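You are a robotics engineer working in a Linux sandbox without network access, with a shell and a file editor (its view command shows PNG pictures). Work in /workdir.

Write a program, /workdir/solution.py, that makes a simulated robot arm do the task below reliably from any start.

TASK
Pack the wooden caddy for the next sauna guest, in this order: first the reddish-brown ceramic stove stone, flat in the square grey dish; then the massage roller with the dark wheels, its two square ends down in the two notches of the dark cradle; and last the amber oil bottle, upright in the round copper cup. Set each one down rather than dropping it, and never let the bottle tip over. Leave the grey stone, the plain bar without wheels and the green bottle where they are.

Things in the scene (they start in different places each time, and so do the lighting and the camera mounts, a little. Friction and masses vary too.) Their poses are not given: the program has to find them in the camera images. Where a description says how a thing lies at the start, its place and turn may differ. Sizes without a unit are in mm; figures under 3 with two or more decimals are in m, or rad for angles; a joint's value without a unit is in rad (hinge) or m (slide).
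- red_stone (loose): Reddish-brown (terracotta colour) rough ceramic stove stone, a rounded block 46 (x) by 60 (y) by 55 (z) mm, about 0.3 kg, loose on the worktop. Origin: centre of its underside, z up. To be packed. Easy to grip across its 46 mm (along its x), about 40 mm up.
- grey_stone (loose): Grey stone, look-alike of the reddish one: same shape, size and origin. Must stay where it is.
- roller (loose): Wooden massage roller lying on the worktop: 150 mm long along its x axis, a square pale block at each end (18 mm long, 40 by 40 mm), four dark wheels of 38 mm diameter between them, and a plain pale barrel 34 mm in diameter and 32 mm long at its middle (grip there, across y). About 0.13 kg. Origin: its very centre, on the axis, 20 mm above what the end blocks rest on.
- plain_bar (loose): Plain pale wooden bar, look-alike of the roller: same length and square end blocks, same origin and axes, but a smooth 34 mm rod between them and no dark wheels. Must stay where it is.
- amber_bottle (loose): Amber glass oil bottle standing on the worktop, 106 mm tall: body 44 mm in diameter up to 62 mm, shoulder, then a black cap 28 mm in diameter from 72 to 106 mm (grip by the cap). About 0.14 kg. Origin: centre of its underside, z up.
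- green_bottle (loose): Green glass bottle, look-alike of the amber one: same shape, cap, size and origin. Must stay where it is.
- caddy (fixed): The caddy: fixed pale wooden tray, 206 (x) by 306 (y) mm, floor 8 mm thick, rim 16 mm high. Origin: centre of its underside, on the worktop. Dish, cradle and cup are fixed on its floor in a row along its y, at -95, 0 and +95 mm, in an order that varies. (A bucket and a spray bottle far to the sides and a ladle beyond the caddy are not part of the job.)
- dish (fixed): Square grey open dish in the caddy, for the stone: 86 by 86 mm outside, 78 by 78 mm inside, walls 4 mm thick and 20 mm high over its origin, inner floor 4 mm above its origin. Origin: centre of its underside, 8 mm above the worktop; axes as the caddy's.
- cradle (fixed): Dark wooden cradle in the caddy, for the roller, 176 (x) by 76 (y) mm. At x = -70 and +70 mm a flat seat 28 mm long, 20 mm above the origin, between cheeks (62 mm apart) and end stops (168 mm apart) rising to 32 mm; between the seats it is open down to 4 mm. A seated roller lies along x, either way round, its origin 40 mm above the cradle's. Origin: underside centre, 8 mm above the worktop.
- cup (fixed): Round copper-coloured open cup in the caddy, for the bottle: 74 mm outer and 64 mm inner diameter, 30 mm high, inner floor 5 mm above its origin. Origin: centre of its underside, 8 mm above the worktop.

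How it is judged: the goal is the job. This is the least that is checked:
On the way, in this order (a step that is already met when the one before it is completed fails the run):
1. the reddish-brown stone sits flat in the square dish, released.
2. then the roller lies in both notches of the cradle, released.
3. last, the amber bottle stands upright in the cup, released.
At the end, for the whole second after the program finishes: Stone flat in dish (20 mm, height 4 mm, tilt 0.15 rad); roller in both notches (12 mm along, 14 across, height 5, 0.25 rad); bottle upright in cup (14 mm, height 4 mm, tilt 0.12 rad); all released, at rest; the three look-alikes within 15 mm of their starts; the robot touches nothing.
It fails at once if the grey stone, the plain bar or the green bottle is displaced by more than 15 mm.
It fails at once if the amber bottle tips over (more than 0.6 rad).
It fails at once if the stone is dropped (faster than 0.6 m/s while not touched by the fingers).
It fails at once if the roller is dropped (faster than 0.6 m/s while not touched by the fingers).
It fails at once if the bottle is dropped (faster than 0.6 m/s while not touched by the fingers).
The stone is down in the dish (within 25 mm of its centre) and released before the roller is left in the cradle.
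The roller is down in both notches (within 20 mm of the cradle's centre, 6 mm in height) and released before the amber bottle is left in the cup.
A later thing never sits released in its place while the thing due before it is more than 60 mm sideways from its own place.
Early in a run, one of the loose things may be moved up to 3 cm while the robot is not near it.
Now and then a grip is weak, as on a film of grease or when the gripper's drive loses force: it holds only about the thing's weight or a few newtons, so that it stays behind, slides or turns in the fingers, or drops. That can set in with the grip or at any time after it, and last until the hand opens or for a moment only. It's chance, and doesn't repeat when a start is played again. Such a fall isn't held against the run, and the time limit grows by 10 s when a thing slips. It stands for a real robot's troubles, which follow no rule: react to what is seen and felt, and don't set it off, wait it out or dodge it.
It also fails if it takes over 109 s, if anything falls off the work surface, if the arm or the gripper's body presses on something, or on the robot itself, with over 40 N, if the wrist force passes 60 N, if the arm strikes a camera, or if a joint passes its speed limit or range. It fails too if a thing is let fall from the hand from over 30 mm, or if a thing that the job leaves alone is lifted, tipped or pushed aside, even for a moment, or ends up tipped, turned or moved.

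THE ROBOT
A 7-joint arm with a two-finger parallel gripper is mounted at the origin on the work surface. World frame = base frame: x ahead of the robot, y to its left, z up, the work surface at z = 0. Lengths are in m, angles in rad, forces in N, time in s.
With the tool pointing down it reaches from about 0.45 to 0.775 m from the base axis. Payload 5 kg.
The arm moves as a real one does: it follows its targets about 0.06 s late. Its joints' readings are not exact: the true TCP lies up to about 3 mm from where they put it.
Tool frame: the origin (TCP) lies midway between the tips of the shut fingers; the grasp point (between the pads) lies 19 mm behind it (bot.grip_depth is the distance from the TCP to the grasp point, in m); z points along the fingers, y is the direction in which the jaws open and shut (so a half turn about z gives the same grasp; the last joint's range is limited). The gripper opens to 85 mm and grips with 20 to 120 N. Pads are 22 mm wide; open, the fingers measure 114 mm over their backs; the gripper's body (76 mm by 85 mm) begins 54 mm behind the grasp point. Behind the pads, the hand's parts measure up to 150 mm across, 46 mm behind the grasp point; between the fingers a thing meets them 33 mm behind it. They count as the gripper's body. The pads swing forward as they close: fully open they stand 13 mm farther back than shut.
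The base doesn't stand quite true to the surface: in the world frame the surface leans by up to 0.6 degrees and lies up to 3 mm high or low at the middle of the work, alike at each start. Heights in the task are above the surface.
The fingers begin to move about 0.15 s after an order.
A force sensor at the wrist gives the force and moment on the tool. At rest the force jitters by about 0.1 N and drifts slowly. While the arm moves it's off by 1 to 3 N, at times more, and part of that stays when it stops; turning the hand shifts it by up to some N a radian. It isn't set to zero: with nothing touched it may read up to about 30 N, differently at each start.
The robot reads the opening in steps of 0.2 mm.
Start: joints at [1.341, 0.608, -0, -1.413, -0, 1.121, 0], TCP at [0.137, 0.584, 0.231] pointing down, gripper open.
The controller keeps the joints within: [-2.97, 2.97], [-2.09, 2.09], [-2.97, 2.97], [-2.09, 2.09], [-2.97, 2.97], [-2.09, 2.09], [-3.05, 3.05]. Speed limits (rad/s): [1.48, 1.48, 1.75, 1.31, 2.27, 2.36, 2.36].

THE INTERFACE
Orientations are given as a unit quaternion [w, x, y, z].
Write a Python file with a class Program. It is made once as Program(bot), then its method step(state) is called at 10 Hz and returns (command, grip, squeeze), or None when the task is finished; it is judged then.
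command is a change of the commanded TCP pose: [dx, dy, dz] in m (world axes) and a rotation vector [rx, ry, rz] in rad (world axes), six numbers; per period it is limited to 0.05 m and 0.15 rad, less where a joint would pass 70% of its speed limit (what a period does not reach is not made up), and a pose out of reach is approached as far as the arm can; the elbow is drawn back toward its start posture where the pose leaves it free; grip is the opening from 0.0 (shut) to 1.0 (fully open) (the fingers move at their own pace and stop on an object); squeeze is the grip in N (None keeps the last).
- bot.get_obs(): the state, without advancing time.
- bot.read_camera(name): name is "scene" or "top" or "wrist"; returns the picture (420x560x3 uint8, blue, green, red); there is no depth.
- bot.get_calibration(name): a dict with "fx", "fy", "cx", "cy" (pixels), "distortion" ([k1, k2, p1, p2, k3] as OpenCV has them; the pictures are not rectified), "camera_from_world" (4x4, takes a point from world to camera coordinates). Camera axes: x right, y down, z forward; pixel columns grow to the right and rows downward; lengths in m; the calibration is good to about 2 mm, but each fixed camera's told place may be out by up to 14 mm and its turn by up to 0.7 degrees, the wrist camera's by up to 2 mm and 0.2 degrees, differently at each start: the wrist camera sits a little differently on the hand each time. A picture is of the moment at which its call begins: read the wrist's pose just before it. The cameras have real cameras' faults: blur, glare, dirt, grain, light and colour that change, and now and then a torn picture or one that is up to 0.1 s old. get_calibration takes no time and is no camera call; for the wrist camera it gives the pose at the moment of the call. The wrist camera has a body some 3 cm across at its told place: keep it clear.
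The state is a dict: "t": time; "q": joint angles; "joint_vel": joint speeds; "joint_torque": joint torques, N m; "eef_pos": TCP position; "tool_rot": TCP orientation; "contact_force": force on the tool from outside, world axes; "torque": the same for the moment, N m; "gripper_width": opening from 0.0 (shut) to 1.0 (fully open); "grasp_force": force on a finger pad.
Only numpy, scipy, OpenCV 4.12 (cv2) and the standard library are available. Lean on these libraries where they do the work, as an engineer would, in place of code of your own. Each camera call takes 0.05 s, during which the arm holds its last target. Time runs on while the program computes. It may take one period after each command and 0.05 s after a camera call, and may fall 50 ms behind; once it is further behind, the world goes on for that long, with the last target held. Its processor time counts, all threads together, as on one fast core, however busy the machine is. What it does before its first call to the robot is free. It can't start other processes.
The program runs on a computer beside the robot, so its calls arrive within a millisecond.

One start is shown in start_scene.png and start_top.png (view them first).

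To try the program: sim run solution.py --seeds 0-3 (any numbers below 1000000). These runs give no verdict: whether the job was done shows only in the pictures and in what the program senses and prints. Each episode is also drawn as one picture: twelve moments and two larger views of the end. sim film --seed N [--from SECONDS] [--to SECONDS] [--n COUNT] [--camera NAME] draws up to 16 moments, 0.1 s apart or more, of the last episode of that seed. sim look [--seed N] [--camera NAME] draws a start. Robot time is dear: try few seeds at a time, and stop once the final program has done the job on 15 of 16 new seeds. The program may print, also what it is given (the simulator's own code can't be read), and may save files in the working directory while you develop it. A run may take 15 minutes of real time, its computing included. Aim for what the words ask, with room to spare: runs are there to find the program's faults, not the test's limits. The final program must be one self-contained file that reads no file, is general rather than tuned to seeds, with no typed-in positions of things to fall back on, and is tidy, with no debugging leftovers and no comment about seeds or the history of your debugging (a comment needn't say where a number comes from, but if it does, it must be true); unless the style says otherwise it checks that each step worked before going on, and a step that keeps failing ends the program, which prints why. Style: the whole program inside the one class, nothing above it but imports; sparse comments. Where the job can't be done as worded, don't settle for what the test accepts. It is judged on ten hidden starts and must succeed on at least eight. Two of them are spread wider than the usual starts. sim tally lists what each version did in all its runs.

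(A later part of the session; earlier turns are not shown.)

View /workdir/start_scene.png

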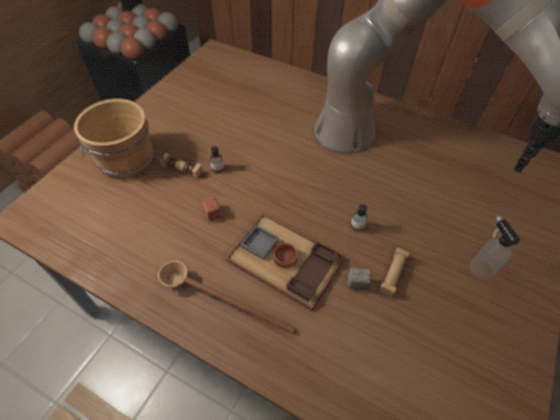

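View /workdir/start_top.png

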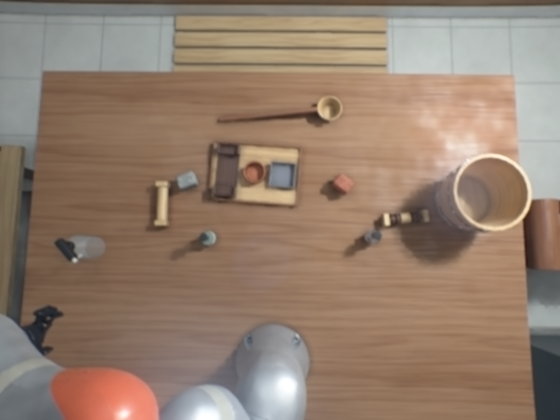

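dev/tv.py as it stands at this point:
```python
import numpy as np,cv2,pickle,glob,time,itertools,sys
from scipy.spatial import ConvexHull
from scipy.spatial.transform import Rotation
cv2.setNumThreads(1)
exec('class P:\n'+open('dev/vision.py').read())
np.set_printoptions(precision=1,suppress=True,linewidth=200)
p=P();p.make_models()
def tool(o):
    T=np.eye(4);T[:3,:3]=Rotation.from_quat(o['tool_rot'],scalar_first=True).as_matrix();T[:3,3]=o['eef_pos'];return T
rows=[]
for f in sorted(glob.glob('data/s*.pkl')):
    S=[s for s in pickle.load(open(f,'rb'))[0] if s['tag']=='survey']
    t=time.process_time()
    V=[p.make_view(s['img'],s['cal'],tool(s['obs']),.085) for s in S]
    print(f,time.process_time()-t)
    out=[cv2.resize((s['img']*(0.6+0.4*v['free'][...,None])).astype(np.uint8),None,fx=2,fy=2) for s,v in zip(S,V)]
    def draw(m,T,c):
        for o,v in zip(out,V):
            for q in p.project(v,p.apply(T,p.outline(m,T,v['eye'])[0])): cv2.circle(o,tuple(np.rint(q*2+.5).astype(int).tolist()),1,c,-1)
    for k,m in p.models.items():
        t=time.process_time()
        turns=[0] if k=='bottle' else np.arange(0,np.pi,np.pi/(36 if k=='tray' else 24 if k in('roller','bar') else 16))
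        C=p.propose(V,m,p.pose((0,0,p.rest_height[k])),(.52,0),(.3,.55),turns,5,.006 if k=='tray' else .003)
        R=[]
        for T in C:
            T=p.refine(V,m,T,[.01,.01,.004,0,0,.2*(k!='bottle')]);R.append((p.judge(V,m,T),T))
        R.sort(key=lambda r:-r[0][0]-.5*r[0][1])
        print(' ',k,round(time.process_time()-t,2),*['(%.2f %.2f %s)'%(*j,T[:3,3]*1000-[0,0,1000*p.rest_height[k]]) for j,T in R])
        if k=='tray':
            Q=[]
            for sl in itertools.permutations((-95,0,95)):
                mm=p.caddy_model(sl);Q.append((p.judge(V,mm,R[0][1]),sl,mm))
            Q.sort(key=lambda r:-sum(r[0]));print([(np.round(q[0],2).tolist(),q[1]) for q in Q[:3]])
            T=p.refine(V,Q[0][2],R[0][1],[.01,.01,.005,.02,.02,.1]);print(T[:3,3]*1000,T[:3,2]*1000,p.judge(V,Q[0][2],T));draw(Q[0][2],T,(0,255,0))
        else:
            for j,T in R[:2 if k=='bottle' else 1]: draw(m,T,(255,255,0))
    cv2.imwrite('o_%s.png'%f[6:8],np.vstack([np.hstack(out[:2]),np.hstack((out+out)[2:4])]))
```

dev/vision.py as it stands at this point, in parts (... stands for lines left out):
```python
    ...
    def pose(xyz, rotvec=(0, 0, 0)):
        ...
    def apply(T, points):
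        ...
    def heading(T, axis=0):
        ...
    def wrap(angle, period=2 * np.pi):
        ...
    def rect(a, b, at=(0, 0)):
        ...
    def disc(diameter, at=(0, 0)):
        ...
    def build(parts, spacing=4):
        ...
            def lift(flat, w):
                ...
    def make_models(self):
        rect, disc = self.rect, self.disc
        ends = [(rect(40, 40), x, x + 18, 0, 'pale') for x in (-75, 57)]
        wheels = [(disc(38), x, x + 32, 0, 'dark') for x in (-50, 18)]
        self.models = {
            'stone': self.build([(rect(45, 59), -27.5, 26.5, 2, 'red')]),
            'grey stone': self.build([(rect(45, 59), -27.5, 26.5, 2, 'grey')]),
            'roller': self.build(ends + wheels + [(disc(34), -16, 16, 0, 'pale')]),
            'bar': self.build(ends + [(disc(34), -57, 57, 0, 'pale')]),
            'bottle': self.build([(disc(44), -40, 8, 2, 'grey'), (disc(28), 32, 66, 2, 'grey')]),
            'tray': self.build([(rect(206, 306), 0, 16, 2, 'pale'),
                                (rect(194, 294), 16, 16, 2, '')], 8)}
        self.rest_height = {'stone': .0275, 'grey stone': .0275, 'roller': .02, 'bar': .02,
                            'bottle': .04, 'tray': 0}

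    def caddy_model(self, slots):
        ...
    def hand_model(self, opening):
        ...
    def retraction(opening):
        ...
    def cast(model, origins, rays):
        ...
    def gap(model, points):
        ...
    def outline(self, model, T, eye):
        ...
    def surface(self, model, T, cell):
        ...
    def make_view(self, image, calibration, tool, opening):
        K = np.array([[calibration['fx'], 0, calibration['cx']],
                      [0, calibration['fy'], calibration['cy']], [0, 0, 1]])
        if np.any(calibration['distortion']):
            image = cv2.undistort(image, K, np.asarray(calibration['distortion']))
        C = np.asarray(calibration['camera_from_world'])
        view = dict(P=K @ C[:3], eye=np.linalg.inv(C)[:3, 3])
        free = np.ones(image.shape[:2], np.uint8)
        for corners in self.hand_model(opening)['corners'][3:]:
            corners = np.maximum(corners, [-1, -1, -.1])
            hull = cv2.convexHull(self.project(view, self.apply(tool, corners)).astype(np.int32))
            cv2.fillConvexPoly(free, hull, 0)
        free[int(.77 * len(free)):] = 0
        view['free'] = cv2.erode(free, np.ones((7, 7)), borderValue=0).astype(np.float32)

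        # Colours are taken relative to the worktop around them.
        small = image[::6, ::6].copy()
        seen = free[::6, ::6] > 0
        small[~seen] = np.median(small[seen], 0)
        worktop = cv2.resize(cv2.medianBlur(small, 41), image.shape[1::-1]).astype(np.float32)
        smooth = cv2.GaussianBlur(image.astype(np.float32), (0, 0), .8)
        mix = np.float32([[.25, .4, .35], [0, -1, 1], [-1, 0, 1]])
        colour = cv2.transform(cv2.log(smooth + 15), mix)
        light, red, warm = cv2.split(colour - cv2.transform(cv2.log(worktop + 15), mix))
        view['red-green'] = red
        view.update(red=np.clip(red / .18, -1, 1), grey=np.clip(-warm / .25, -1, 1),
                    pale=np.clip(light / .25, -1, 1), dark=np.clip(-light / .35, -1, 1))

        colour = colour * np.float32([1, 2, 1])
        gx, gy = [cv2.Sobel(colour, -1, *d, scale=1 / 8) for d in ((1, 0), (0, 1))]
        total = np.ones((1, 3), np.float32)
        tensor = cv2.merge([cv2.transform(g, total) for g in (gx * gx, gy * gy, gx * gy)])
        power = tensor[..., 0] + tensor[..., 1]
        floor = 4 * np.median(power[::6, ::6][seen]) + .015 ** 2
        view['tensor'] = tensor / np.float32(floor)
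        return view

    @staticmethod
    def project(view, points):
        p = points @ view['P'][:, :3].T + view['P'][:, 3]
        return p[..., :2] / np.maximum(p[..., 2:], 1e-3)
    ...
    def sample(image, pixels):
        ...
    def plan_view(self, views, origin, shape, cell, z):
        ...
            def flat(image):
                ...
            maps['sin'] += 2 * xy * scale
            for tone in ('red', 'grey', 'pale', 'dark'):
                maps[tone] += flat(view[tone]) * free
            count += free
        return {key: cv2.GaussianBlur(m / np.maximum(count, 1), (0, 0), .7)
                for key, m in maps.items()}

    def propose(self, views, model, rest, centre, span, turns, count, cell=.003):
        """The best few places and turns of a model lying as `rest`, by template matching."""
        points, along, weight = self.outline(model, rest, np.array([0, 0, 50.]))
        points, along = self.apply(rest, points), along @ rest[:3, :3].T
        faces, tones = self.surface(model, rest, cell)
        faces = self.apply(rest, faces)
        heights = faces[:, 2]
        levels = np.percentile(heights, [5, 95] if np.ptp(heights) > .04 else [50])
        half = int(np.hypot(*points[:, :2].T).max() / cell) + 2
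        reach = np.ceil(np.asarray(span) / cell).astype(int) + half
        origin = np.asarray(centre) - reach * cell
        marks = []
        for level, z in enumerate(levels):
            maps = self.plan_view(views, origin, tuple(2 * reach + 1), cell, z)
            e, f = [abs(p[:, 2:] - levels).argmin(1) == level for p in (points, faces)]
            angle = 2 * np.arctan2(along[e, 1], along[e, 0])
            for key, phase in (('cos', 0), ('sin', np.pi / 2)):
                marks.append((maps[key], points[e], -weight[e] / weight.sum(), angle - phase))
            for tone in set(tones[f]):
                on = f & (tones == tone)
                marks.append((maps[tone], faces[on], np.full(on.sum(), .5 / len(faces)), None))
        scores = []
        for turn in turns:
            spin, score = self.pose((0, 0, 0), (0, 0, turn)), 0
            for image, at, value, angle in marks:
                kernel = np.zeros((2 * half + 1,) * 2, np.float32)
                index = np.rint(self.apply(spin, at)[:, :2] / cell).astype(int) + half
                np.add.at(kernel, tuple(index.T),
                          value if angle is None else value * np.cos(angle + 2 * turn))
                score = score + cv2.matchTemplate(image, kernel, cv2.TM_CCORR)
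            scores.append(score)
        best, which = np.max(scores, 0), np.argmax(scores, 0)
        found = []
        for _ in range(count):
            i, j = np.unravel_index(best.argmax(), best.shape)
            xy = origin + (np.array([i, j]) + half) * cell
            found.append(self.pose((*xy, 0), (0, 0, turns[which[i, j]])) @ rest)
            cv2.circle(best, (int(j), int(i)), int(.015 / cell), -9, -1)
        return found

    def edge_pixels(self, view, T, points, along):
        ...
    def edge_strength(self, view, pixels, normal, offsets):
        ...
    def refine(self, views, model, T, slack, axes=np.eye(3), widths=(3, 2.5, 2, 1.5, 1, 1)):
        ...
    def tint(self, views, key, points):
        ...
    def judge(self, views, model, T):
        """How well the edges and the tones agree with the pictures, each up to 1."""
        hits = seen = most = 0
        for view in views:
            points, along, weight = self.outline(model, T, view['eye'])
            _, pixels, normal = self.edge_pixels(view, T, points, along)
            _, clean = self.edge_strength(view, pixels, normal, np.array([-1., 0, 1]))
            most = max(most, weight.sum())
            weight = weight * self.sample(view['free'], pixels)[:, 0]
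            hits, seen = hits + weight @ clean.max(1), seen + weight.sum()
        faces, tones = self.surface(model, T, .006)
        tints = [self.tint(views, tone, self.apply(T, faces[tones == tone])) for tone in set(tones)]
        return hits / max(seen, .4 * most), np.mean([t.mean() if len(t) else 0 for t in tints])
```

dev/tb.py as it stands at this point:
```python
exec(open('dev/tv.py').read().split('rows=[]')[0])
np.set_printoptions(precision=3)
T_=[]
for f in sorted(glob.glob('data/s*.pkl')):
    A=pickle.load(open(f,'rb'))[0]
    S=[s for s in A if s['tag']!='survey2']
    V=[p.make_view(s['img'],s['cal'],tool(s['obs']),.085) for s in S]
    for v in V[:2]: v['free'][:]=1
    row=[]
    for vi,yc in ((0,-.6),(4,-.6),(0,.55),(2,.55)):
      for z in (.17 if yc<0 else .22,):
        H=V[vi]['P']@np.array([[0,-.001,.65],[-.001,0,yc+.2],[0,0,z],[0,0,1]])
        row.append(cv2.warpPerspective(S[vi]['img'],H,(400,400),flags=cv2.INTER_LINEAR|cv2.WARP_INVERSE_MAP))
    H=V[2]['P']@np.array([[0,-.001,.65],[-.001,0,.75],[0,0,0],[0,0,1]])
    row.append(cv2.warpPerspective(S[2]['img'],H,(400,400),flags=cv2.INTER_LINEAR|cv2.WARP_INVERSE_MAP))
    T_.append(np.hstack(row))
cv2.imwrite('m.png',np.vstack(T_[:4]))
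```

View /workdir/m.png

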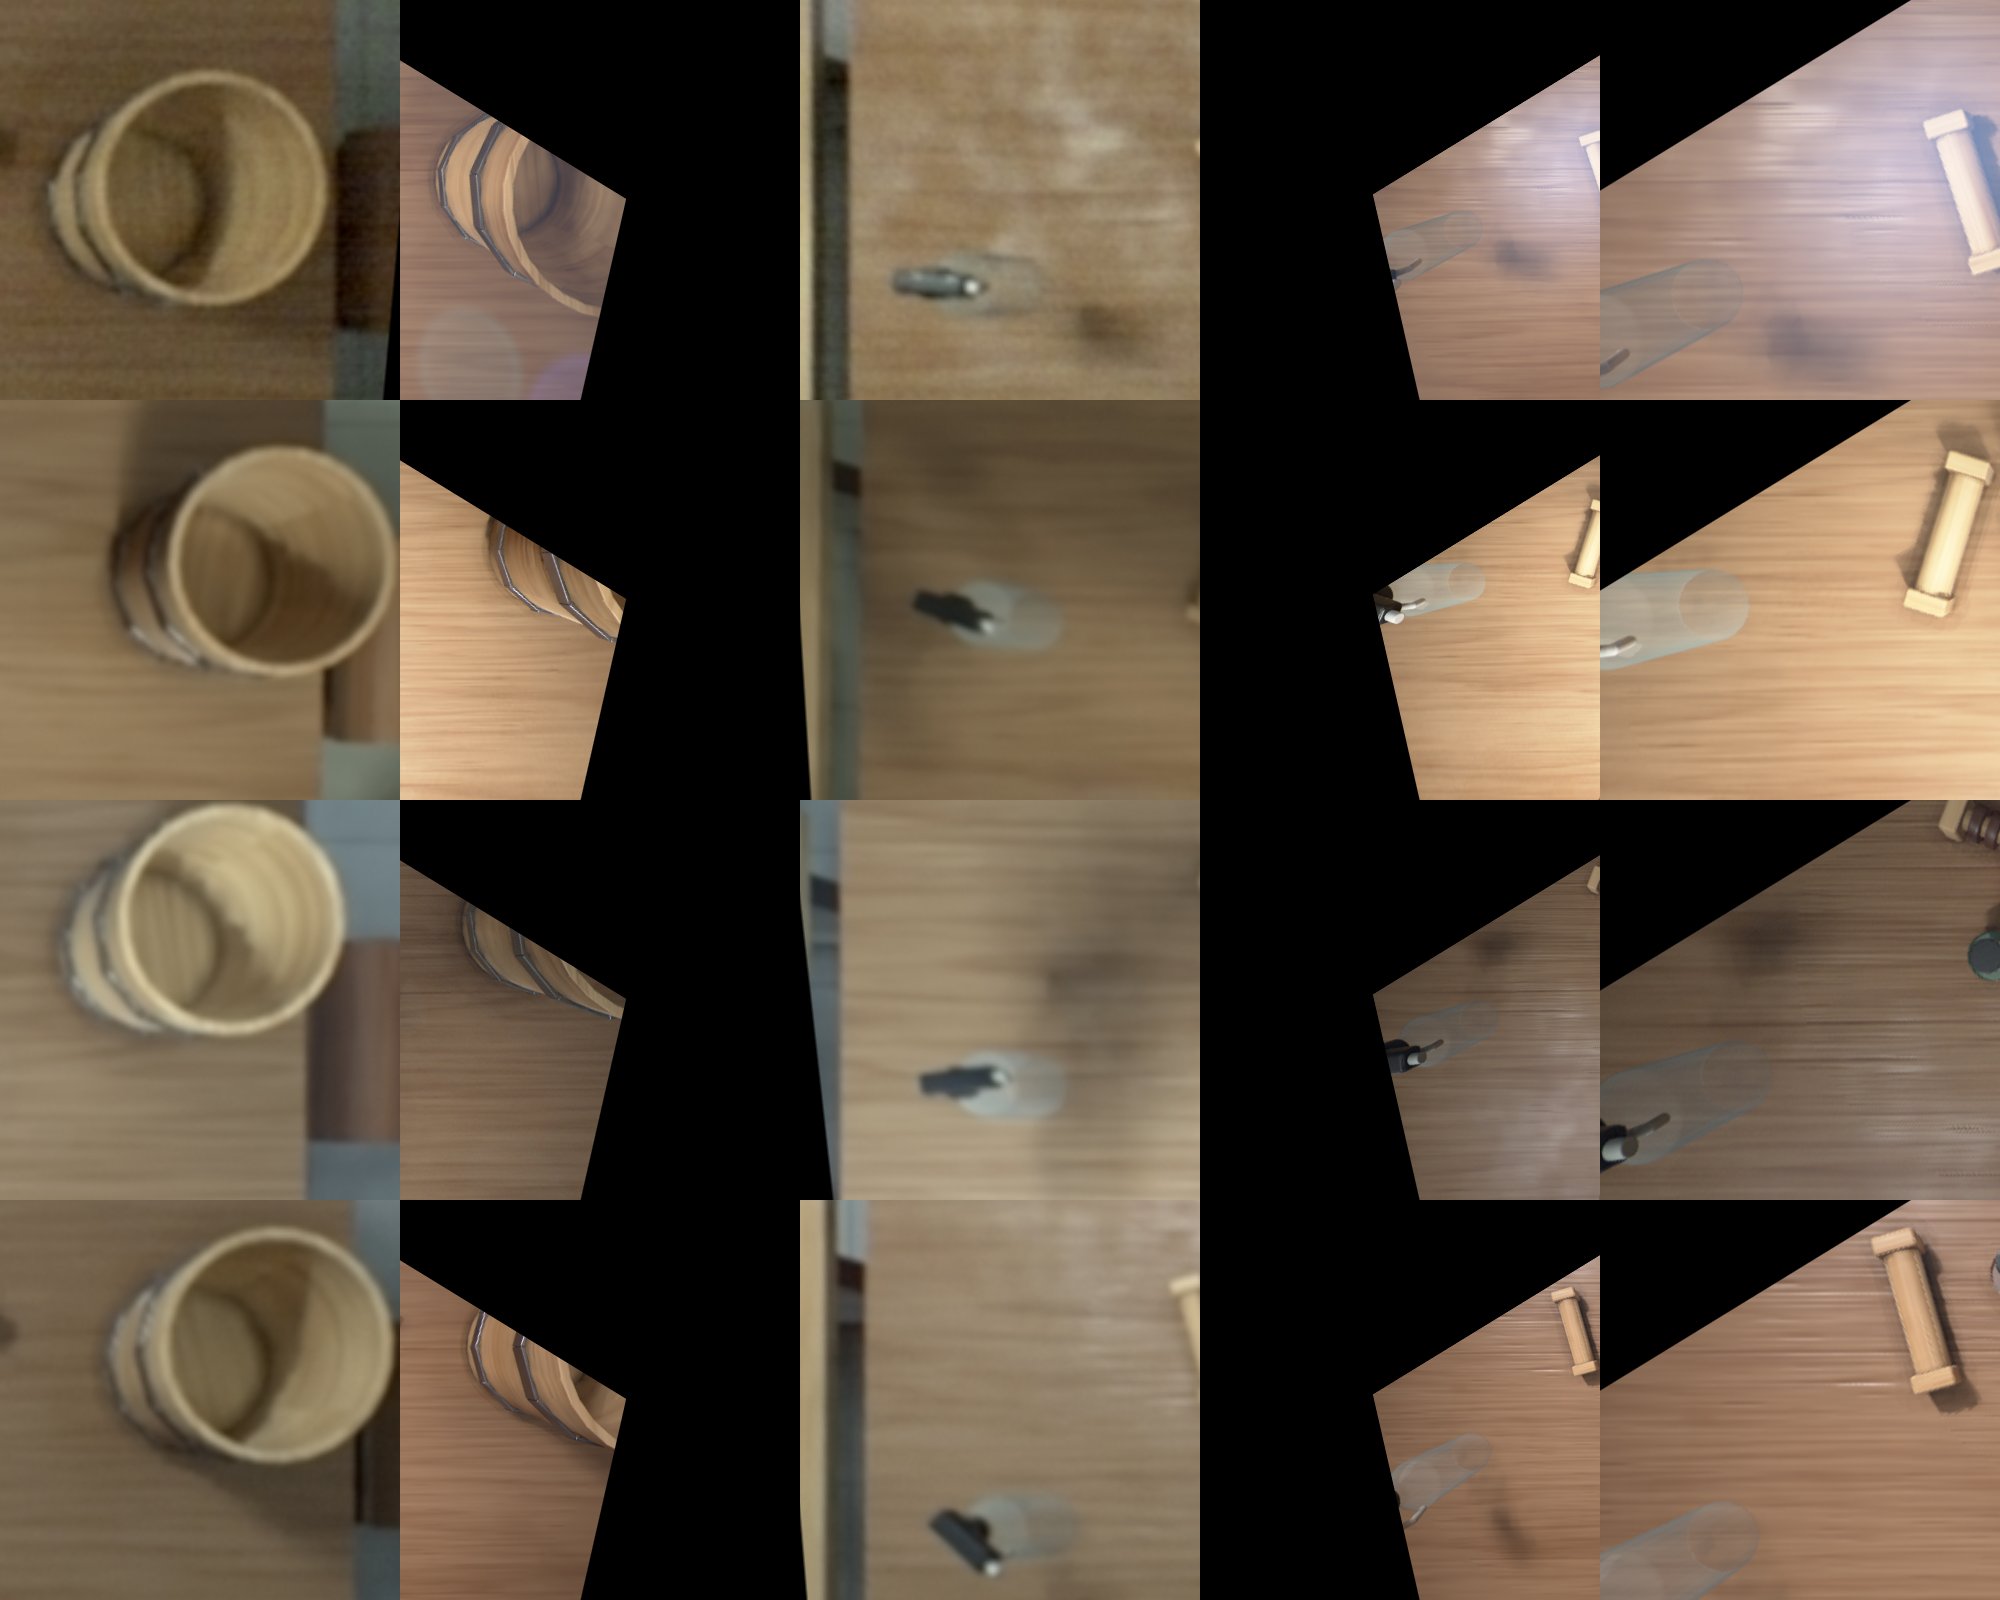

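```bash
cd /workdir; python3 - <<'E'
s=open('dev/vision.py').read()
def rep(a,b):
    global s
    assert a in s,a
    s=s.replace(a,b)
rep("""            'tray': self.build([(rect(206, 306), 0, 16, 2, 'pale'),
                                (rect(194, 294), 16, 16, 2, '')], 8)}
        self.rest_height = {'stone': .0275, 'grey stone': .0275, 'roller': .02, 'bar': .02,
                            'bottle': .04, 'tray': 0}
""","""            'tray': self.build([(rect(206, 306), 0, 16, 2, ''),
                                (rect(194, 294), 16, 16, 2, '')], 8),
            'bucket': self.build([(disc(236), 170, 180, 2, ''), (disc(216), 180, 180, 2, '')]),
            'spray bottle': self.build([(disc(70), 0, 150, 2, 'grey')])}
        self.models['green bottle'] = self.models['bottle']
        self.rest_height = {'stone': .0275, 'grey stone': .0275, 'roller': .02, 'bar': .02,
                            'bottle': .04, 'green bottle': .04}
""")
rep("""        colour = colour * np.float32([1, 2, 1])
        gx, gy = [cv2.Sobel(colour, -1, *d, scale=1 / 8) for d in ((1, 0), (0, 1))]
        total = np.ones((1, 3), np.float32)
        tensor = cv2.merge([cv2.transform(g, total) for g in (gx * gx, gy * gy, gx * gy)])
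        power = tensor[..., 0] + tensor[..., 1]
        floor = 4 * np.median(power[::6, ::6][seen]) + .015 ** 2
        view['tensor'] = tensor / np.float32(floor)
""","""        # Each channel's gradients count against that channel's own grain.
        gx, gy = [cv2.Sobel(colour, -1, *d, scale=1 / 8) for d in ((1, 0), (0, 1))]
        grain = np.median(gx[::6, ::6][seen] ** 2 + gy[::6, ::6][seen] ** 2, 0)
        gain = 1 / (8 * grain[None] + np.float32([.012, .005, .008]) ** 2)
        view['tensor'] = cv2.merge([cv2.transform(g, gain) for g in (gx * gx, gy * gy, gx * gy)])
""")
rep("def propose(self, views, model, rest, centre, span, turns, count, cell=.003):","def propose(self, views, model, rest, centre, span, turns, count, cell, taken):")
rep("for tone in set(tones[f]):","for tone in sorted(set(tones[f]) - {''}):")
rep("""        found = []
        for _ in range(count):
            i, j = np.unravel_index(best.argmax(), best.shape)
            xy = origin + (np.array([i, j]) + half) * cell
            found.append(self.pose((*xy, 0), (0, 0, turns[which[i, j]])) @ rest)
""","""        origin = origin + half * cell
        for corners in taken:
            hull = cv2.convexHull(np.int32((corners[:, 1::-1] - origin[::-1]) / cell))
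            cv2.fillConvexPoly(best, hull, -9)
            cv2.polylines(best, [hull], True, -9, int(.025 / cell))
        found = []
        for _ in range(count):
            i, j = np.unravel_index(best.argmax(), best.shape)
            xy = origin + np.array([i, j]) * cell
            found.append(self.pose((*xy, 0), (0, 0, turns[which[i, j]])) @ rest)
""")
rep("""        tints = [self.tint(views, tone, self.apply(T, faces[tones == tone])) for tone in set(tones)]
        return hits / max(seen, .4 * most), np.mean([t.mean() if len(t) else 0 for t in tints])
""","""        tints = [self.tint(views, tone, self.apply(T, faces[tones == tone]))
                 for tone in sorted(set(tones) - {''})]
        tone = np.mean([t.mean() if len(t) else 0 for t in tints] or 0)
        return hits / max(seen, .4 * most, 1), tone

    def best_fit(self, views, model, guesses, slack, axes=np.eye(3)):
        fits = [self.refine(views, model, T, slack, axes) for T in guesses]
        marks = [self.judge(views, model, T) for T in fits]
        k = np.argmax([edges + .4 * tone for edges, tone in marks])
        return (fits[k], *marks[k])

    def search(self, views, name, z, centre, span, taken=(), count=4, rise=.004, cell=.003):
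        \"\"\"Find a thing that stands at height z, away from the things named in `taken`.\"\"\"
        model = self.models[name]
        steps = {'stone': 16, 'grey stone': 16, 'roller': 24, 'bar': 24, 'tray': 45}.get(name, 1)
        guesses = self.propose(views, model, self.pose((0, 0, z)), centre, span,
                               np.arange(steps) * np.pi / steps, count, cell,
                               [self.corners(other) for other in taken])
        return self.best_fit(views, model, guesses, [.01, .01, rise, 0, 0, .2 * (steps > 1)])

    def corners(self, name):
        model = self.models[name]
        return self.apply(self.things[name], model['edges'][:, :3])
""")
open('dev/vision.py','w').write(s)
E
cat > dev/head.py <<'E'
import itertools

import cv2
import numpy as np
from scipy.spatial import ConvexHull, cKDTree
from scipy.spatial.transform import Rotation


class Program:
    """Packs the stone, the roller and the amber bottle into the caddy.

    Things are found by fitting their known shapes to the wrist camera's pictures.
    A stance is a tool pose written as (x, y, z, yaw, pitch about the jaws' axis).
    """

    class Failed(Exception):
        pass

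    JOBS = ('stone', 'roller', 'bottle')
    SEAT = {'stone': .012, 'roller': .028, 'bottle': .013}
    RIM = {'stone': .028, 'roller': .040, 'bottle': .038}
    FULL_OPENING = .085
    SQUEEZE = 40.
    LOOK_HEIGHT = .19

    def __init__(self, bot):
        cv2.setNumThreads(1)
        self.make_models()
        self.bot = bot
        self.state = bot.get_obs()
        self.stance = self.stance_of(self.tool())
        self.opening = self.FULL_OPENING
        self.things = {}
        self.script = self.run()

    def step(self, state):
        self.state = state
        try:
            return next(self.script, None)
        except self.Failed as reason:
            print(f'Stopped at {state["t"]:.1f} s: {reason}')
            return None

E
cat > dev/task.py <<'E'
    # ---------------------------------------------------------------- the job

    def run(self):
        yield from self.survey()
        for name in self.JOBS:
            yield from self.pack(name)
        print('Stone, roller and amber bottle are packed.')

    def survey(self):
        yield from self.move(self.stance + [0, 0, .07, 0, 0], settle=False)
        bearings = [.78, .26, -.26, -.78]
        views = []
        for attempt in range(2):
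            for a in bearings:
                r = .54 - .04 * attempt
                yield from self.move([r * np.cos(a), r * np.sin(a), .34, a, 0])
                views.append(self.photograph())
            missing = self.read_scene(views)
            if not missing:
                return
            bearings = [-.9, -.5, 0, .5, .9]
        raise self.Failed(f'could not find the {missing}')

    def read_scene(self, views):
        """Find everything; returns the name of what could not be found, if anything."""
        self.things = {}
        centre, span = (.52, 0), (.3, .6)
        tray, _, _ = self.search(views, 'tray', 0, centre, span, cell=.006, count=5)
        orders = list(itertools.permutations((-95, 0, 95)))
        models = [self.caddy_model(order) for order in orders]
        k = np.argmax([sum(self.judge(views, model, tray)) for model in models])
        self.models['caddy'], self.slots = models[k], dict(zip(self.JOBS, orders[k]))
        caddy, edges, tone = self.best_fit(views, models[k], [tray], [.01, .01, .005, 0, 0, .1])
        if edges < .3 or tone < .2:
            return 'caddy'
        self.things['caddy'] = caddy
        for name in ('bottle', 'green bottle', 'stone', 'roller', 'grey stone', 'bar'):
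            T, edges, tone = self.search(views, name, self.rest_height[name], centre, span,
                                         list(self.things))
            if edges < .3 or tone < .25:
                return name
            self.things[name] = T
        pair = [self.things['bottle'], self.things['green bottle']]
        redness = [self.glass_redness(views, T) for T in pair]
        if abs(redness[0] - redness[1]) < .04:
            return 'amber bottle'
        self.things['green bottle'], self.things['bottle'] = [pair[k] for k in np.argsort(redness)]

        feet = np.array([T[:3, 3] - [0, 0, self.rest_height.get(name, 0)]
                         for name, T in self.things.items()])
        A = np.c_[np.ones(len(feet)), feet[:, :2] - centre]
        plane = np.linalg.solve(A.T @ A + np.diag([0, .05, .05]), A.T @ feet[:, 2])
        self.worktop = lambda p: plane[0] + plane[1:] @ (np.asarray(p[:2]) - centre)
        for name in ('bucket', 'spray bottle'):
            T, edges, _ = self.search(views, name, 0, (.5, 0), (.3, .8), list(self.things),
                                      rise=0, cell=.006)
            if edges > .3 and abs(T[1, 3]) > .45:
                self.things[name] = T
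        return None

    def glass_redness(self, views, T):
        """Red against green where the label shows through the glass."""
        values = []
        for view in views:
            ring = np.c_[self.disc(.03), np.full(24, .008)]
            rays = self.apply(np.linalg.inv(T), view['eye']) - ring
            clear = np.isinf(self.cast(self.models['bottle'], ring, rays)[:, 1])
            if clear.any():
                values.extend(self.tint([view], 'red-green', self.apply(T, ring[clear])))
        return np.median(values)

    def pack(self, name):
        yield from self.locate(name)
        for _ in range(5):
            trouble = yield from self.transfer(name)
            if trouble:
                print(f'{self.state["t"]:.1f} s: the {name} {trouble}')
            yield from self.withdraw()
            yield from self.locate(name, here=not trouble)
            if self.in_place(name):
                return
        raise self.Failed(f'the {name} would not go into its place')

    def locate(self, name, here=False):
        """Look closely at a thing and at what stands near it."""
        for height, reach in ((self.LOOK_HEIGHT, .045), (.24, .1), (.33, .3)):
            xy = self.things[name][:2, 3]
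            if not here:
                yaw = self.stance[3]
                if not self.near_goal(name, self.things[name]):
                    yaw = self.plan_grasp(name)['pick'][3]
                yield from self.move(self.look_stance(xy, yaw, height))
            here = False
            views = [self.photograph()]
            others = [other for other in self.things if other not in (name, 'caddy')]
            z = self.worktop(xy) + self.rest_height[name]
            if self.near_goal(name, self.things[name]):
                z += self.SEAT[name]
            T, edges, tone = self.search(views, name, z, xy, (reach, reach), others, rise=0)
            if edges > .35 and tone > .2:
                self.things[name] = T
                self.update_neighbours(views, name)
                return
        raise self.Failed(f'lost sight of the {name}')

    def update_neighbours(self, views, name):
        for other, old in list(self.things.items()):
            if np.linalg.norm(old[:2, 3] - self.things[name][:2, 3]) > .2 or other == name:
                continue
            if other == 'caddy':
                T, edges, _ = self.best_fit(views, self.models[other], [old],
                                            [.004, .004, 0, 0, 0, .02])
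                if edges > .45 and self.near_goal(name, self.things[name]):
                    self.things[other] = T
            elif other in self.rest_height:
                if self.best_fit(views, self.models[other], [old], [.003, .003, 0, 0, 0, .05])[1] < .45:
                    T, edges, tone = self.search(views, other, old[2, 3], old[:2, 3], (.035, .035),
                                                 [name], count=2, rise=0)
                    if edges > .45 and tone > .3:
                        self.things[other] = T

    def look_stance(self, xy, yaw, height):
        """Above xy, drawn back a little so that the fingers hide less."""
        xy = xy - .03 * np.array([np.cos(yaw), np.sin(yaw)])
        r = np.linalg.norm(xy)
        xy = xy * np.clip(r, .45, .75) / r
        return np.array([*xy, height, self.near_bearing(yaw, xy), 0])

    def goal(self, name):
        T = self.things['caddy'] @ self.pose((0, self.slots[name] / 1000, 0))
        T[2, 3] = self.worktop(T[:2, 3]) + self.SEAT[name] + self.rest_height[name]
        return T

    def near_goal(self, name, T):
        return np.linalg.norm(T[:2, 3] - self.goal(name)[:2, 3]) < .025

    def in_place(self, name):
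        T = np.linalg.inv(self.goal(name)) @ self.things[name]
        if name == 'stone':
            return abs(self.apply(T, self.models[name]['corners'][0])[:, :2]).max() < .041
        if name == 'roller':
            ends = self.apply(T, np.array([[-.075, 0, 0], [.075, 0, 0]]))
            return abs(T[0, 3]) < .01 and abs(ends[:, 1]).max() < .012
        return np.hypot(*T[:2, 3]) < .011

    def transfer(self, name):
        """Pick a thing up and set it in its place; returns what went wrong, if anything."""
        plan = self.plan_grasp(name)
        if plan['gap'] < -.003:
            raise self.Failed(f'no room for the hand around the {name}')
        pick, T = plan['pick'], self.things[name]
        self.opening = plan['opening']
        yield from self.move([*pick[:2], max(.14, pick[2] + .05), *pick[3:]])
        yield from self.await_fingers()
        base = self.state['contact_force']

        def bumped():
            return np.linalg.norm(self.state['contact_force'] - base) > 9
        if ((yield from self.move(pick + [0, 0, .04, 0, 0], .2, bumped, settle=False))
                or (yield from self.move(pick, .06, bumped))):
            return 'could not be reached'
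        self.opening = 0
        yield from self.await_fingers()
        width = self.width()
        if abs(width - plan['width']) > .006:
            self.opening = max(plan['opening'], min(width + .012, self.FULL_OPENING))
            yield from self.await_fingers()
            return 'was not gripped as planned'
        held = np.linalg.inv(self.tool()) @ T
        held[1, 3] = 0

        def lost():
            return self.width() < width - .005
        place = self.place_stance(plan['goal'], held)
        height, bulge = self.plan_route(name, held, pick, place)
        drop = T[2, 3] - self.rest_height[name]
        lifted = pick + [0, 0, height - drop, 0, 0]
        trouble = yield from self.move(pick + [0, 0, .012, 0, 0], .05, lost)
        if not trouble:
            self.in_hand(name, held)
            trouble = yield from self.move(lifted, .2, lost, settle=False)
        if not trouble:
            trouble = yield from self.move([*place[:2], lifted[2], *place[3:]], .3, lost, bulge)
        if trouble:
            self.things[name] = self.tool() @ held
            self.things[name][:3, :3] = T[:3, :3]
            self.things[name][2, 3] = T[2, 3]
            return 'slipped out of the hand'
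        self.in_hand(name, held)
        yield from self.set_down(place, self.RIM[name] - self.SEAT[name])
        self.things[name] = self.tool() @ held
        self.opening = min(width + .016, self.FULL_OPENING)
        yield from self.await_fingers()
        return None

    def in_hand(self, name, held):
        tool = self.tool()
        views = [self.photograph()]
        guesses = [self.pose((0, 0, -drop)) @ tool @ held for drop in (0, .006, .012, .02)]
        T, edges, tone = self.best_fit(views, self.models[name], guesses,
                                       [.003, .002, .005, 0, .1, 0], tool[:3, :3])
        return np.linalg.inv(tool) @ T, edges

    def set_down(self, place, depth):
        """Lower until the thing is felt to stand."""
        yield from self.move(place + [0, 0, depth + .007, 0, 0], .15)
        yield from self.wait(1)
        base = self.state['contact_force'][2]
        while self.stance[2] > place[2] - .008:
            if self.state['contact_force'][2] - base > 5:
                return True
            step = .003 if self.stance[2] > place[2] + .007 else .001
            yield self.command(self.stance - [0, 0, step, 0, 0])
        return False

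    def withdraw(self):
        up = self.stance.copy()
        up[2] = max(up[2], self.LOOK_HEIGHT)
        if up[2] - self.stance[2] > .06:
            yield from self.move(self.stance + [0, 0, .045, 0, 0], .1, settle=False)
        yield from self.move(up, settle=False)
        self.opening = self.FULL_OPENING
        yield from self.move(self.look_stance(up[:2], up[3], up[2]))
        yield from self.await_fingers()

    # ---------------------------------------------------------------- planning

    def skyline(self, name):
        """Points on the upper faces of everything but the thing named."""
        clouds = []
        for other, T in self.things.items():
            if other == 'spray bottle':
                clouds += [self.apply(T, np.c_[self.disc(d), np.full(24, z)])
                           for d, z in ((.07, .1), (.07, .15), (.11, .2), (.11, .25))]
            elif other != name:
                model = self.models[other]
                rim = self.outline(model, T, T[:3, 3] + [0, 0, 50])[0]
                clouds.append(self.apply(T, rim))
                if other != 'bucket':
                    clouds.append(self.apply(T, self.surface(model, T, .01)[0]))
                if other.endswith('bottle'):
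                    clouds.append(self.apply(T, np.c_[self.disc(.044), np.full(24, .025)]))
        return np.vstack(clouds)

    def hand_gap(self, hand, stance, skyline):
        """The least room the hand has on its way straight down to a stance."""
        near = skyline[np.hypot(*(skyline[:, :2] - stance[:2]).T) < .15 + .2 * abs(stance[4])]
        swept = (near - np.arange(0, .15, .015)[:, None, None] * [0, 0, 1]).reshape(-1, 3)
        swept = swept[swept[:, 2] > stance[2] - .03]
        if not len(swept):
            return 1.
        return self.gap(hand, self.apply(np.linalg.inv(self.matrix(stance)), swept)).min()

    def grips(self, name):
        """Ways to take hold: (cost, point on the thing, turn of the hand, width)."""
        if name == 'stone':
            return [(cost + 60 * abs(x), (x * np.cos(a), x * np.sin(a), .0125), a, width)
                    for cost, turn, width in ((0, np.pi / 2, .046), (1.5, 0, .06))
                    for a in (turn, turn + np.pi) for x in (0, -.01, .01)]
        if name == 'roller':
            return [(cost, (side * x, 0, z), a, width)
                    for cost, x, z, width in ((0, 0, 0, .034), (3, .034, 0, .038),
                                              (5, .066, .01, .04))
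                    for side in {1, -1 if x else 1} for a in (0, np.pi)]
        return [(0, (0, 0, .054), a, .028) for a in np.arange(12) * np.pi / 6]

    def plan_grasp(self, name):
        T, goal, skyline = self.things[name], self.goal(name), self.skyline(name)
        turns = {'stone': 4, 'roller': 2, 'bottle': 12}[name]
        goals = [goal @ self.pose((0, 0, 0), (0, 0, 2 * np.pi * k / turns)) for k in range(turns)]
        options = []
        for (cost, point, turn, width), pitch in itertools.product(
                self.grips(name), (0, -.25, .25, -.5, .5)):
            depth = self.bot.grip_depth + self.retraction(width)
            if name == 'roller':
                depth = (.014 - .011 * abs(np.sin(pitch))) / np.cos(pitch)
            point = self.apply(T, np.array(point))
            pick = np.array([*point, self.near_bearing(self.heading(T) + turn, point), pitch])
            pick[:3] += depth * self.matrix(pick)[:3, 2]
            # The camera is best kept away from the tall things at the sides.
            cost += 6 * abs(pitch) + self.strain(pick) + 2 * max(0, np.sin(pick[3]) * pick[1] - .1)
            options.append((cost, pick, width))
        hands, best = {}, dict(cost=np.inf)
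        for cost, pick, width in sorted(options, key=lambda option: option[0]):
            for spare, extra in ((.024, 0), (.014, 1)):
                if cost + extra >= best['cost']:
                    continue
                if width + spare not in hands:
                    hands[width + spare] = self.hand_model(width + spare)
                hand = hands[width + spare]
                gap = self.hand_gap(hand, pick, skyline)
                subtotal = cost + extra + 600 * max(0, .014 - gap) + 2000 * max(0, .004 - gap)
                held = np.linalg.inv(self.matrix(pick)) @ T
                for goal in goals if subtotal < best['cost'] else ():
                    place = self.place_stance(goal, held)
                    total = subtotal + self.strain(place) + .4 * abs(place[3] - pick[3])
                    if total < best['cost']:
                        room = self.hand_gap(hand, place, skyline)
                        total += 300 * max(0, .004 - room) + self.crowding(hand, place, skyline)
                    if total < best['cost']:
                        best = dict(cost=total, pick=pick, goal=goal, gap=gap, width=width,
                                    opening=width + spare)
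        return best

    def crowding(self, hand, stance, skyline):
        return 600 * max(0, .012 - self.hand_gap(hand, stance, skyline[skyline[:, 2] > .05]))

    def place_stance(self, goal, held):
        return self.stance_of(goal @ np.linalg.inv(held))

    def plan_route(self, name, held, start, end):
        """The lowest clear way across: the height of the thing's underside, and the detour."""
        skyline = self.skyline(name)
        body = self.apply(held, self.models[name]['edges'][::5, :3])
        fingers = np.c_[self.rect(.03, .09), np.zeros(4)]
        knuckles = np.c_[self.disc(.14), np.full(24, -.06)]
        load = np.vstack([body, fingers, knuckles])
        best = (np.inf,)
        for bulge in (0, .04, -.04, .08, -.08, .13, -.13):
            path = self.path(start, end, bulge, 25)
            if max(map(self.strain, path)) > 20:
                continue
            swept = []
            for stance in path:
                points = self.apply(self.matrix(stance), load)
                swept.append(points - [0, 0, points[:len(body), 2].min()])
            swept = np.vstack(swept)
            height = .04
            for level in (.01, .05, .1):
                low = swept[swept[:, 2] < level]
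                tall = skyline[skyline[:, 2] > .045]
                distance, k = cKDTree(low[:, :2]).query(tall[:, :2], distance_upper_bound=.022)
                hit = np.isfinite(distance)
                height = max([height, *(tall[hit, 2] - low[k[hit], 2])])
            best = min(best, (height + .15 * abs(bulge), height + .018, bulge))
        return best[1:] if len(best) > 1 else (.13, 0)

    # ---------------------------------------------------------------- the arm

    def tool(self):
        turn = Rotation.from_quat(self.state['tool_rot'], scalar_first=True)
        return self.pose(self.state['eef_pos'], turn.as_rotvec())

    def width(self):
        return self.state['gripper_width'] * self.FULL_OPENING

    @staticmethod
    def matrix(stance):
        x, y, z, yaw, pitch = stance
        c, s, cp, sp = np.cos(yaw), np.sin(yaw), np.cos(pitch), np.sin(pitch)
        return np.array([[c * cp, s, c * sp, x], [s * cp, -c, s * sp, y],
                         [sp, 0, -cp, z], [0, 0, 0, 1]])

    def stance_of(self, T):
        yaw = self.near_bearing(self.heading(T, 1) + np.pi / 2, T[:2, 3])
        return np.array([*T[:3, 3], yaw, np.arctan2(T[2, 0], -T[2, 2])])

    def near_bearing(self, yaw, xy):
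        """The same yaw, written within half a turn of the arm's bearing."""
        bearing = np.arctan2(xy[1], xy[0])
        return bearing + self.wrap(yaw - bearing)

    def posture(self, stance):
        """Rough angles of the base, shoulder, elbow, wrist and last joint."""
        axis = self.matrix(stance)[:3, 2]
        wrist = stance[:3] - .3 * axis - [0, 0, .36]
        bearing, reach = np.arctan2(wrist[1], wrist[0]), np.linalg.norm(wrist)
        elbow = np.arccos(np.clip((reach ** 2 - .42 ** 2 - .4 ** 2) / (2 * .42 * .4), -1, 1))
        shoulder = np.arccos(wrist[2] / reach) - .49 * elbow
        lean = shoulder + elbow
        forearm = [np.sin(lean) * np.cos(bearing), np.sin(lean) * np.sin(bearing), np.cos(lean)]
        return np.array([bearing, shoulder, elbow, np.arccos(axis @ forearm), stance[3] - bearing])

    def strain(self, stance):
        """A cost that rises toward the ends of the arm's ranges."""
        _, _, elbow, wrist, spin = self.posture(stance)
        over = [elbow - 1.98, .55 - elbow, .3 - wrist, wrist - 1.9, abs(spin) - 2.6]
        return .2 * abs(spin) + 200 * np.maximum(over, 0).sum()

    def path(self, start, end, bulge, count):
        """Stances from start to end on an arc about the base, swung outward by `bulge`."""
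        u = np.linspace(0, 1, count)
        polar = [[np.hypot(*s[:2]), np.arctan2(s[1], s[0]), *s[2:]] for s in (start, end)]
        r, a, *rest = np.linspace(*polar, count).T
        r = r + bulge * np.sin(np.pi * u)
        return np.c_[r * np.cos(a), r * np.sin(a), np.transpose(rest)]

    def command(self, stance):
        old, new = self.matrix(self.stance), self.matrix(stance)
        self.stance = np.array(stance, float)
        turn = Rotation.from_matrix(new[:3, :3] @ old[:3, :3].T).as_rotvec()
        return np.r_[new[:3, 3] - old[:3, 3], turn], self.opening / self.FULL_OPENING, self.SQUEEZE

    def wait(self, periods):
        for _ in range(periods):
            yield self.command(self.stance)

    def move(self, target, speed=.42, stop=None, bulge=0, settle=True):
        """Go to a stance; returns True if `stop` cut the move short."""
        target = np.array(target, float)
        for _ in range(3):
            path = self.path(self.stance, target, bulge, 21)
            joints = abs(np.diff([self.posture(stance) for stance in path], axis=0))
            steps = np.diff(path, axis=0)
            spans = np.c_[joints / [.9, .85, .75, 1.2, 1.35], abs(steps[:, 3:]) / [1.3, .6],
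                          np.linalg.norm(steps[:, :3], axis=1) / speed].max(1)
            clock = np.r_[0, np.cumsum(spans + 1e-6)]
            ramp = 1 + int(min(3, np.sqrt(25 * clock[-1]), 20 * speed))
            pace = np.convolve(np.ones(int(clock[-1] * 10) + 1), np.ones(ramp))
            for t in np.cumsum(pace) / pace.sum() * clock[-1]:
                yield self.command([np.interp(t, clock, column) for column in path.T])
                if stop and stop():
                    return True
            if not settle:
                return False
            yield from self.wait(2)
            actual = self.stance_of(self.tool())
            error = actual - target
            error[3] = self.wrap(error[3])
            if np.linalg.norm(error * [1, 1, 1, .1, .1]) < .002:
                return False
            self.stance, bulge = target + error, 0
        raise self.Failed('the arm cannot reach its target')

    def await_fingers(self):
        """Wait until the fingers are at their opening or have stopped on something."""
        last = self.width()
        for period in range(25):
            if abs(self.width() - self.opening) < .002:
                return
            yield self.command(self.stance)
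            if period > 2 and abs(self.width() - last) < .0003:
                return
            last = self.width()

    def photograph(self):
        """The median of three wrist pictures, which rejects a torn one and calms the grain."""
        calibration = self.bot.get_calibration('wrist')
        a, b, c = [self.bot.read_camera('wrist') for _ in range(3)]
        image = np.maximum(np.minimum(a, b), np.minimum(np.maximum(a, b), c))
        return self.make_view(image, calibration, self.tool(), self.width())

E
cat > dev/wrap.py <<'E'

import pickle, os, time
Base = Program
class Program(Base):
    def __init__(s, bot):
        s.L=[]; s.V=[]; s.notes=[]
        np.set_printoptions(precision=1,suppress=True,linewidth=200)
        super().__init__(bot)
        s.id='%05d'%(int(time.time()*100)%100000000*10+os.getpid()%10); print('id',s.id)
    def note(s,*a):
        m='%.1f '%s.state['t']+' '.join(str(x) for x in a); s.notes.append(m); print(m)
    def dump(s): pickle.dump(dict(L=s.L,V=s.V,notes=s.notes),open('data/r%s.pkl'%s.id,'wb'))
    def step(s,st):
        s.L.append((st,s.stance.copy(),s.opening))
        try: r=super().step(st)
        except Exception:
            s.dump(); raise
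        if r is None: s.dump()
        return r
    def make_view(s,*a):
        v=super().make_view(*a); v['i']=len(s.V); s.V.append(dict(args=a,t=s.state['t'],fits=[])); return v
    def best_fit(s,views,model,*a,**k):
        r=super().best_fit(views,model,*a,**k)
        n=[k for k,m in s.models.items() if m is model][0]
        for v in views: s.V[v['i']]['fits'].append((n,model['edges'].shape,r,getattr(s,'slots',None)))
        return r
    def read_scene(s,views):
        r=super().read_scene(views)
        s.note('scene',r,*['%s %.2f/%.2f'%(f[0],*f[2][1:]) for f in s.V[-1]['fits']])
        if not r: s.note('plane',np.array([s.worktop((.52,y))*1000 for y in (-.3,0,.3)]),'red %.2f %.2f'%tuple(s.glass_redness(views,s.things[n]) for n in('bottle','green bottle')))
        return r
    def locate(s,name,here=False):
        old=s.things[name].copy(); n=len(s.V)
        yield from super().locate(name,here)
        T=s.things[name]
        s.note('locate',name,'views',len(s.V)-n,T[:3,3]*1000,'moved',(T-old)[:3,3]*1000,*['%s %.2f/%.2f'%(f[0],*f[2][1:]) for f in s.V[-1]['fits']])
    def in_place(s,name):
        T=np.linalg.inv(s.goal(name))@s.things[name]; r=super().in_place(name)
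        s.note('  PLACED' if r else '  not placed',name,T[:3,3]*1000,'%.2f'%s.wrap(s.heading(T),np.pi/2)); return r
    def transfer(s,name):
        p=s.plan_grasp(name); s.note('plan',name,'cost %.1f gap %.0f w %.0f open %.0f yaw %.2f pitch %.2f'%(p['cost'],p['gap']*1e3,p['width']*1e3,p['opening']*1e3,*p['pick'][3:]))
        return (yield from super().transfer(name))
    def in_hand(s,name,held,*a):
        r=super().in_hand(name,held,*a); H=r[0]
        s.note('  hand',(H-held)[:3,3]*1000,'rot',np.degrees(Rotation.from_matrix(H[:3,:3]@held[:3,:3].T).as_rotvec()),'e %.2f w %.1f F %.0f'%(r[1],s.width()*1e3,s.state['grasp_force'])); return r
    def set_down(s,place,*a,**k):
        r=yield from super().set_down(place,*a,**k); s.note('  down',r,'%.1f'%(1e3*(s.state['eef_pos'][2]-place[2]))); return r
E
cat > build.sh <<'E'
cd /workdir; cat dev/head.py dev/task.py dev/vision.py > solution.py; cat solution.py dev/wrap.py > dev/dbg.py
E
mv build.sh dev/; sh dev/build.sh
cat > dev/off.py <<'E'
import sys,pickle,glob,time,numpy as np
sys.path.insert(0,'dev'); import dbg
from scipy.spatial.transform import Rotation
class B:
    grip_depth=.0187
    def get_obs(s): return dict(t=0,eef_pos=np.array([.137,.584,.231]),tool_rot=[0,.7835,.6214,0],gripper_width=1)
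def tool(o):
    T=np.eye(4);T[:3,:3]=Rotation.from_quat(o['tool_rot'],scalar_first=True).as_matrix();T[:3,3]=o['eef_pos'];return T
if __name__=='__main__':
  for f in sorted(glob.glob('data/s*.pkl')):
    p=dbg.Program(B());S=[s for s in pickle.load(open(f,'rb'))[0] if s['tag']=='survey']
    V=[p.make_view(s['img'],s['cal'],tool(s['obs']),.085) for s in S]
    t=time.process_time();r=p.read_scene(V);print('T',time.process_time()-t,{k:(T[:2,3]*1000).round().tolist() for k,T in p.things.items()})
    if not r:
      for n in p.JOBS:
        t=time.process_time();pl=p.plan_grasp(n);t1=time.process_time();held=np.linalg.inv(p.matrix(pl['pick']))@p.things[n];pc=p.place_stance(pl['goal'],held)
        print(n,'%.2f gap %.3f'%(pl['cost'],pl['gap']),pl['pick'][3:],pc[3:],p.plan_route(n,held,pl['pick'],pc),'%.2f %.2f'%(t1-t,time.process_time()-t1))
E
OMP_NUM_THREADS=1 python3 dev/off.py
```

```text
id 219513447
0.0 scene None tray 0.87/0.00 caddy 0.85/0.54 bottle 0.82/0.99 bottle 0.80/0.98 stone 0.75/0.92 roller 0.70/0.77 grey stone 0.72/0.98 bar 0.68/0.77 bucket 0.55/0.00 spray bottle 0.54/0.49
0.0 plane [-1.7 -0.6  0.5] red -0.12 -0.22
T 1.506399276 {'caddy': [452.0, -22.0], 'bottle': [439.0, 250.0], 'green bottle': [600.0, 271.0], 'stone': [346.0, -333.0], 'roller': [567.0, -335.0], 'grey stone': [635.0, -226.0], 'bar': [460.0, 376.0], 'bucket': [471.0, -582.0], 'spray bottle': [366.0, 619.0]}
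stone 0.93 gap 1.000 [1.8 0. ] [1.5 0. ] (0.057999999999999996, 0) 0.02 0.02
roller 0.81 gap 0.054 [1.1 0. ] [-0.1  0. ] (np.float64(0.06135545854726647), 0) 0.02 0.04
bottle 0.14 gap 0.089 [0.5 0. ] [0.4 0. ] (0.057999999999999996, 0) 0.02 0.02
id 219515207
0.0 scene None tray 0.81/0.00 caddy 0.81/0.89 bottle 0.81/0.94 bottle 0.79/0.82 stone 0.58/0.76 roller 0.64/0.79 grey stone 0.67/0.98 bar 0.32/1.00 bucket 0.24/0.00 spray bottle 0.15/0.98
0.0 plane [-1.3 -1.4 -1.6] red -0.09 -0.35
T 1.447782788 {'caddy': [557.0, 93.0], 'bottle': [532.0, 313.0], 'green bottle': [561.0, -275.0], 'stone': [502.0, -143.0], 'roller': [439.0, -315.0], 'grey stone': [392.0, 211.0], 'bar': [230.0, -253.0]}
stone 0.61 gap 0.058 [1.4 0. ] [1.5 0. ] (0.057999999999999996, 0) 0.02 0.02
roller 0.59 gap 0.019 [0.7 0. ] [-0.1  0. ] (np.float64(0.07653816641631223), -0.04) 0.02 0.04
bottle 0.19 gap 0.099 [0. 0.] [-0.1  0. ] (0.057999999999999996, 0) 0.02 0.03
id 219516907
0.0 scene None tray 0.80/0.00 caddy 0.81/0.83 bottle 0.83/0.99 bottle 0.70/0.83 stone 0.56/0.87 roller 0.58/0.78 grey stone 0.61/0.99 bar 0.63/0.51 bucket 0.26/0.00 spray bottle 0.67/0.68
0.0 plane [-1.6 -0.7  0.1] red -0.05 -0.29
T 1.4384187290000003 {'caddy': [653.0, 64.0], 'bottle': [385.0, -244.0], 'green bottle': [494.0, 352.0], 'stone': [485.0, -256.0], 'roller': [604.0, 327.0], 'grey stone': [372.0, 223.0], 'bar': [467.0, -350.0], 'spray bottle': [375.0, 612.0]}
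stone 0.29 gap 0.020 [-0.5  0. ] [0.1 0. ] (0.057999999999999996, 0) 0.01 0.01
roller 1.02 gap 0.025 [1.2 0. ] [0.1 0. ] (0.057999999999999996, 0) 0.01 0.02
bottle 0.15 gap 0.054 [0. 0.] [0.1 0. ] (0.057999999999999996, -0.04) 0.01 0.02
id 219518527
0.0 scene None tray 0.84/0.00 caddy 0.82/0.86 bottle 0.80/0.95 bottle 0.78/0.95 stone 0.67/0.87 roller 0.62/0.87 grey stone 0.74/0.99 bar 0.66/0.73 bucket 0.39/0.00 spray bottle 0.49/0.84
0.0 plane [-2.5 -1.1  0.4] red -0.12 -0.29
T 1.1157113699999996 {'caddy': [653.0, 57.0], 'bottle': [567.0, 331.0], 'green bottle': [384.0, 243.0], 'stone': [447.0, -240.0], 'roller': [597.0, -351.0], 'grey stone': [653.0, -206.0], 'bar': [535.0, 426.0], 'bucket': [526.0, -584.0], 'spray bottle': [327.0, 604.0]}
stone 0.48 gap 1.000 [0.6 0. ] [0. 0.] (0.057999999999999996, 0) 0.01 0.02
roller 0.69 gap 0.060 [1. 0.] [0. 0.] (np.float64(0.069984858989617), 0) 0.01 0.03
bottle 0.16 gap 1.000 [-0.  0.] [0. 0.] (0.057999999999999996, 0) 0.01 0.02
id 219519817
0.0 scene None tray 0.76/0.00 caddy 0.81/0.96 bottle 0.82/0.97 bottle 0.70/0.94 stone 0.70/0.75 roller 0.53/0.79 grey stone 0.71/0.97 bar 0.70/0.73 bucket 0.48/0.00 spray bottle 0.32/0.81
0.0 plane [-3.3 -2.9 -2.5] red -0.12 -0.28
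T 1.1289234660000007 {'caddy': [625.0, 48.0], 'bottle': [472.0, 191.0], 'green bottle': [565.0, -246.0], 'stone': [531.0, 310.0], 'roller': [490.0, 427.0], 'grey stone': [417.0, -305.0], 'bar': [549.0, -412.0], 'bucket': [459.0, -596.0], 'spray bottle': [374.0, 611.0]}
stone 0.57 gap 0.022 [-0.8  0. ] [-0.  0.] (0.057999999999999996, 0) 0.01 0.02
roller 0.54 gap 0.032 [-0.6  0. ] [-0.  0.] (np.float64(0.07058968737382619), 0) 0.01 0.03
bottle 0.10 gap 0.049 [0. 0.] [-0.  0.] (0.057999999999999996, 0) 0.01 0.02
id 219521117
0.0 scene None tray 0.63/0.00 caddy 0.65/0.89 bottle 0.66/0.97 bottle 0.58/0.82 stone 0.38/0.81 roller 0.46/0.72 grey stone 0.48/0.97 bar 0.55/0.83 bucket 0.19/0.00 spray bottle 0.40/0.91
0.0 plane [-1.9 -0.5  0.9] red -0.11 -0.29
T 1.105412201 {'caddy': [581.0, -52.0], 'bottle': [471.0, 271.0], 'green bottle': [611.0, -278.0], 'stone': [592.0, 162.0], 'roller': [388.0, -349.0], 'grey stone': [410.0, -238.0], 'bar': [477.0, 382.0], 'spray bottle': [413.0, 588.0]}
stone 0.75 gap 0.032 [1.3 0. ] [1.6 0. ] (0.057999999999999996, 0) 0.01 0.01
roller 0.86 gap 0.025 [-1.  0.] [-0.  0.] (np.float64(0.06979736765463096), -0.04) 0.02 0.03
bottle 0.13 gap 0.082 [-0.  0.] [-0.  0.] (0.057999999999999996, -0.04) 0.01 0.02
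```

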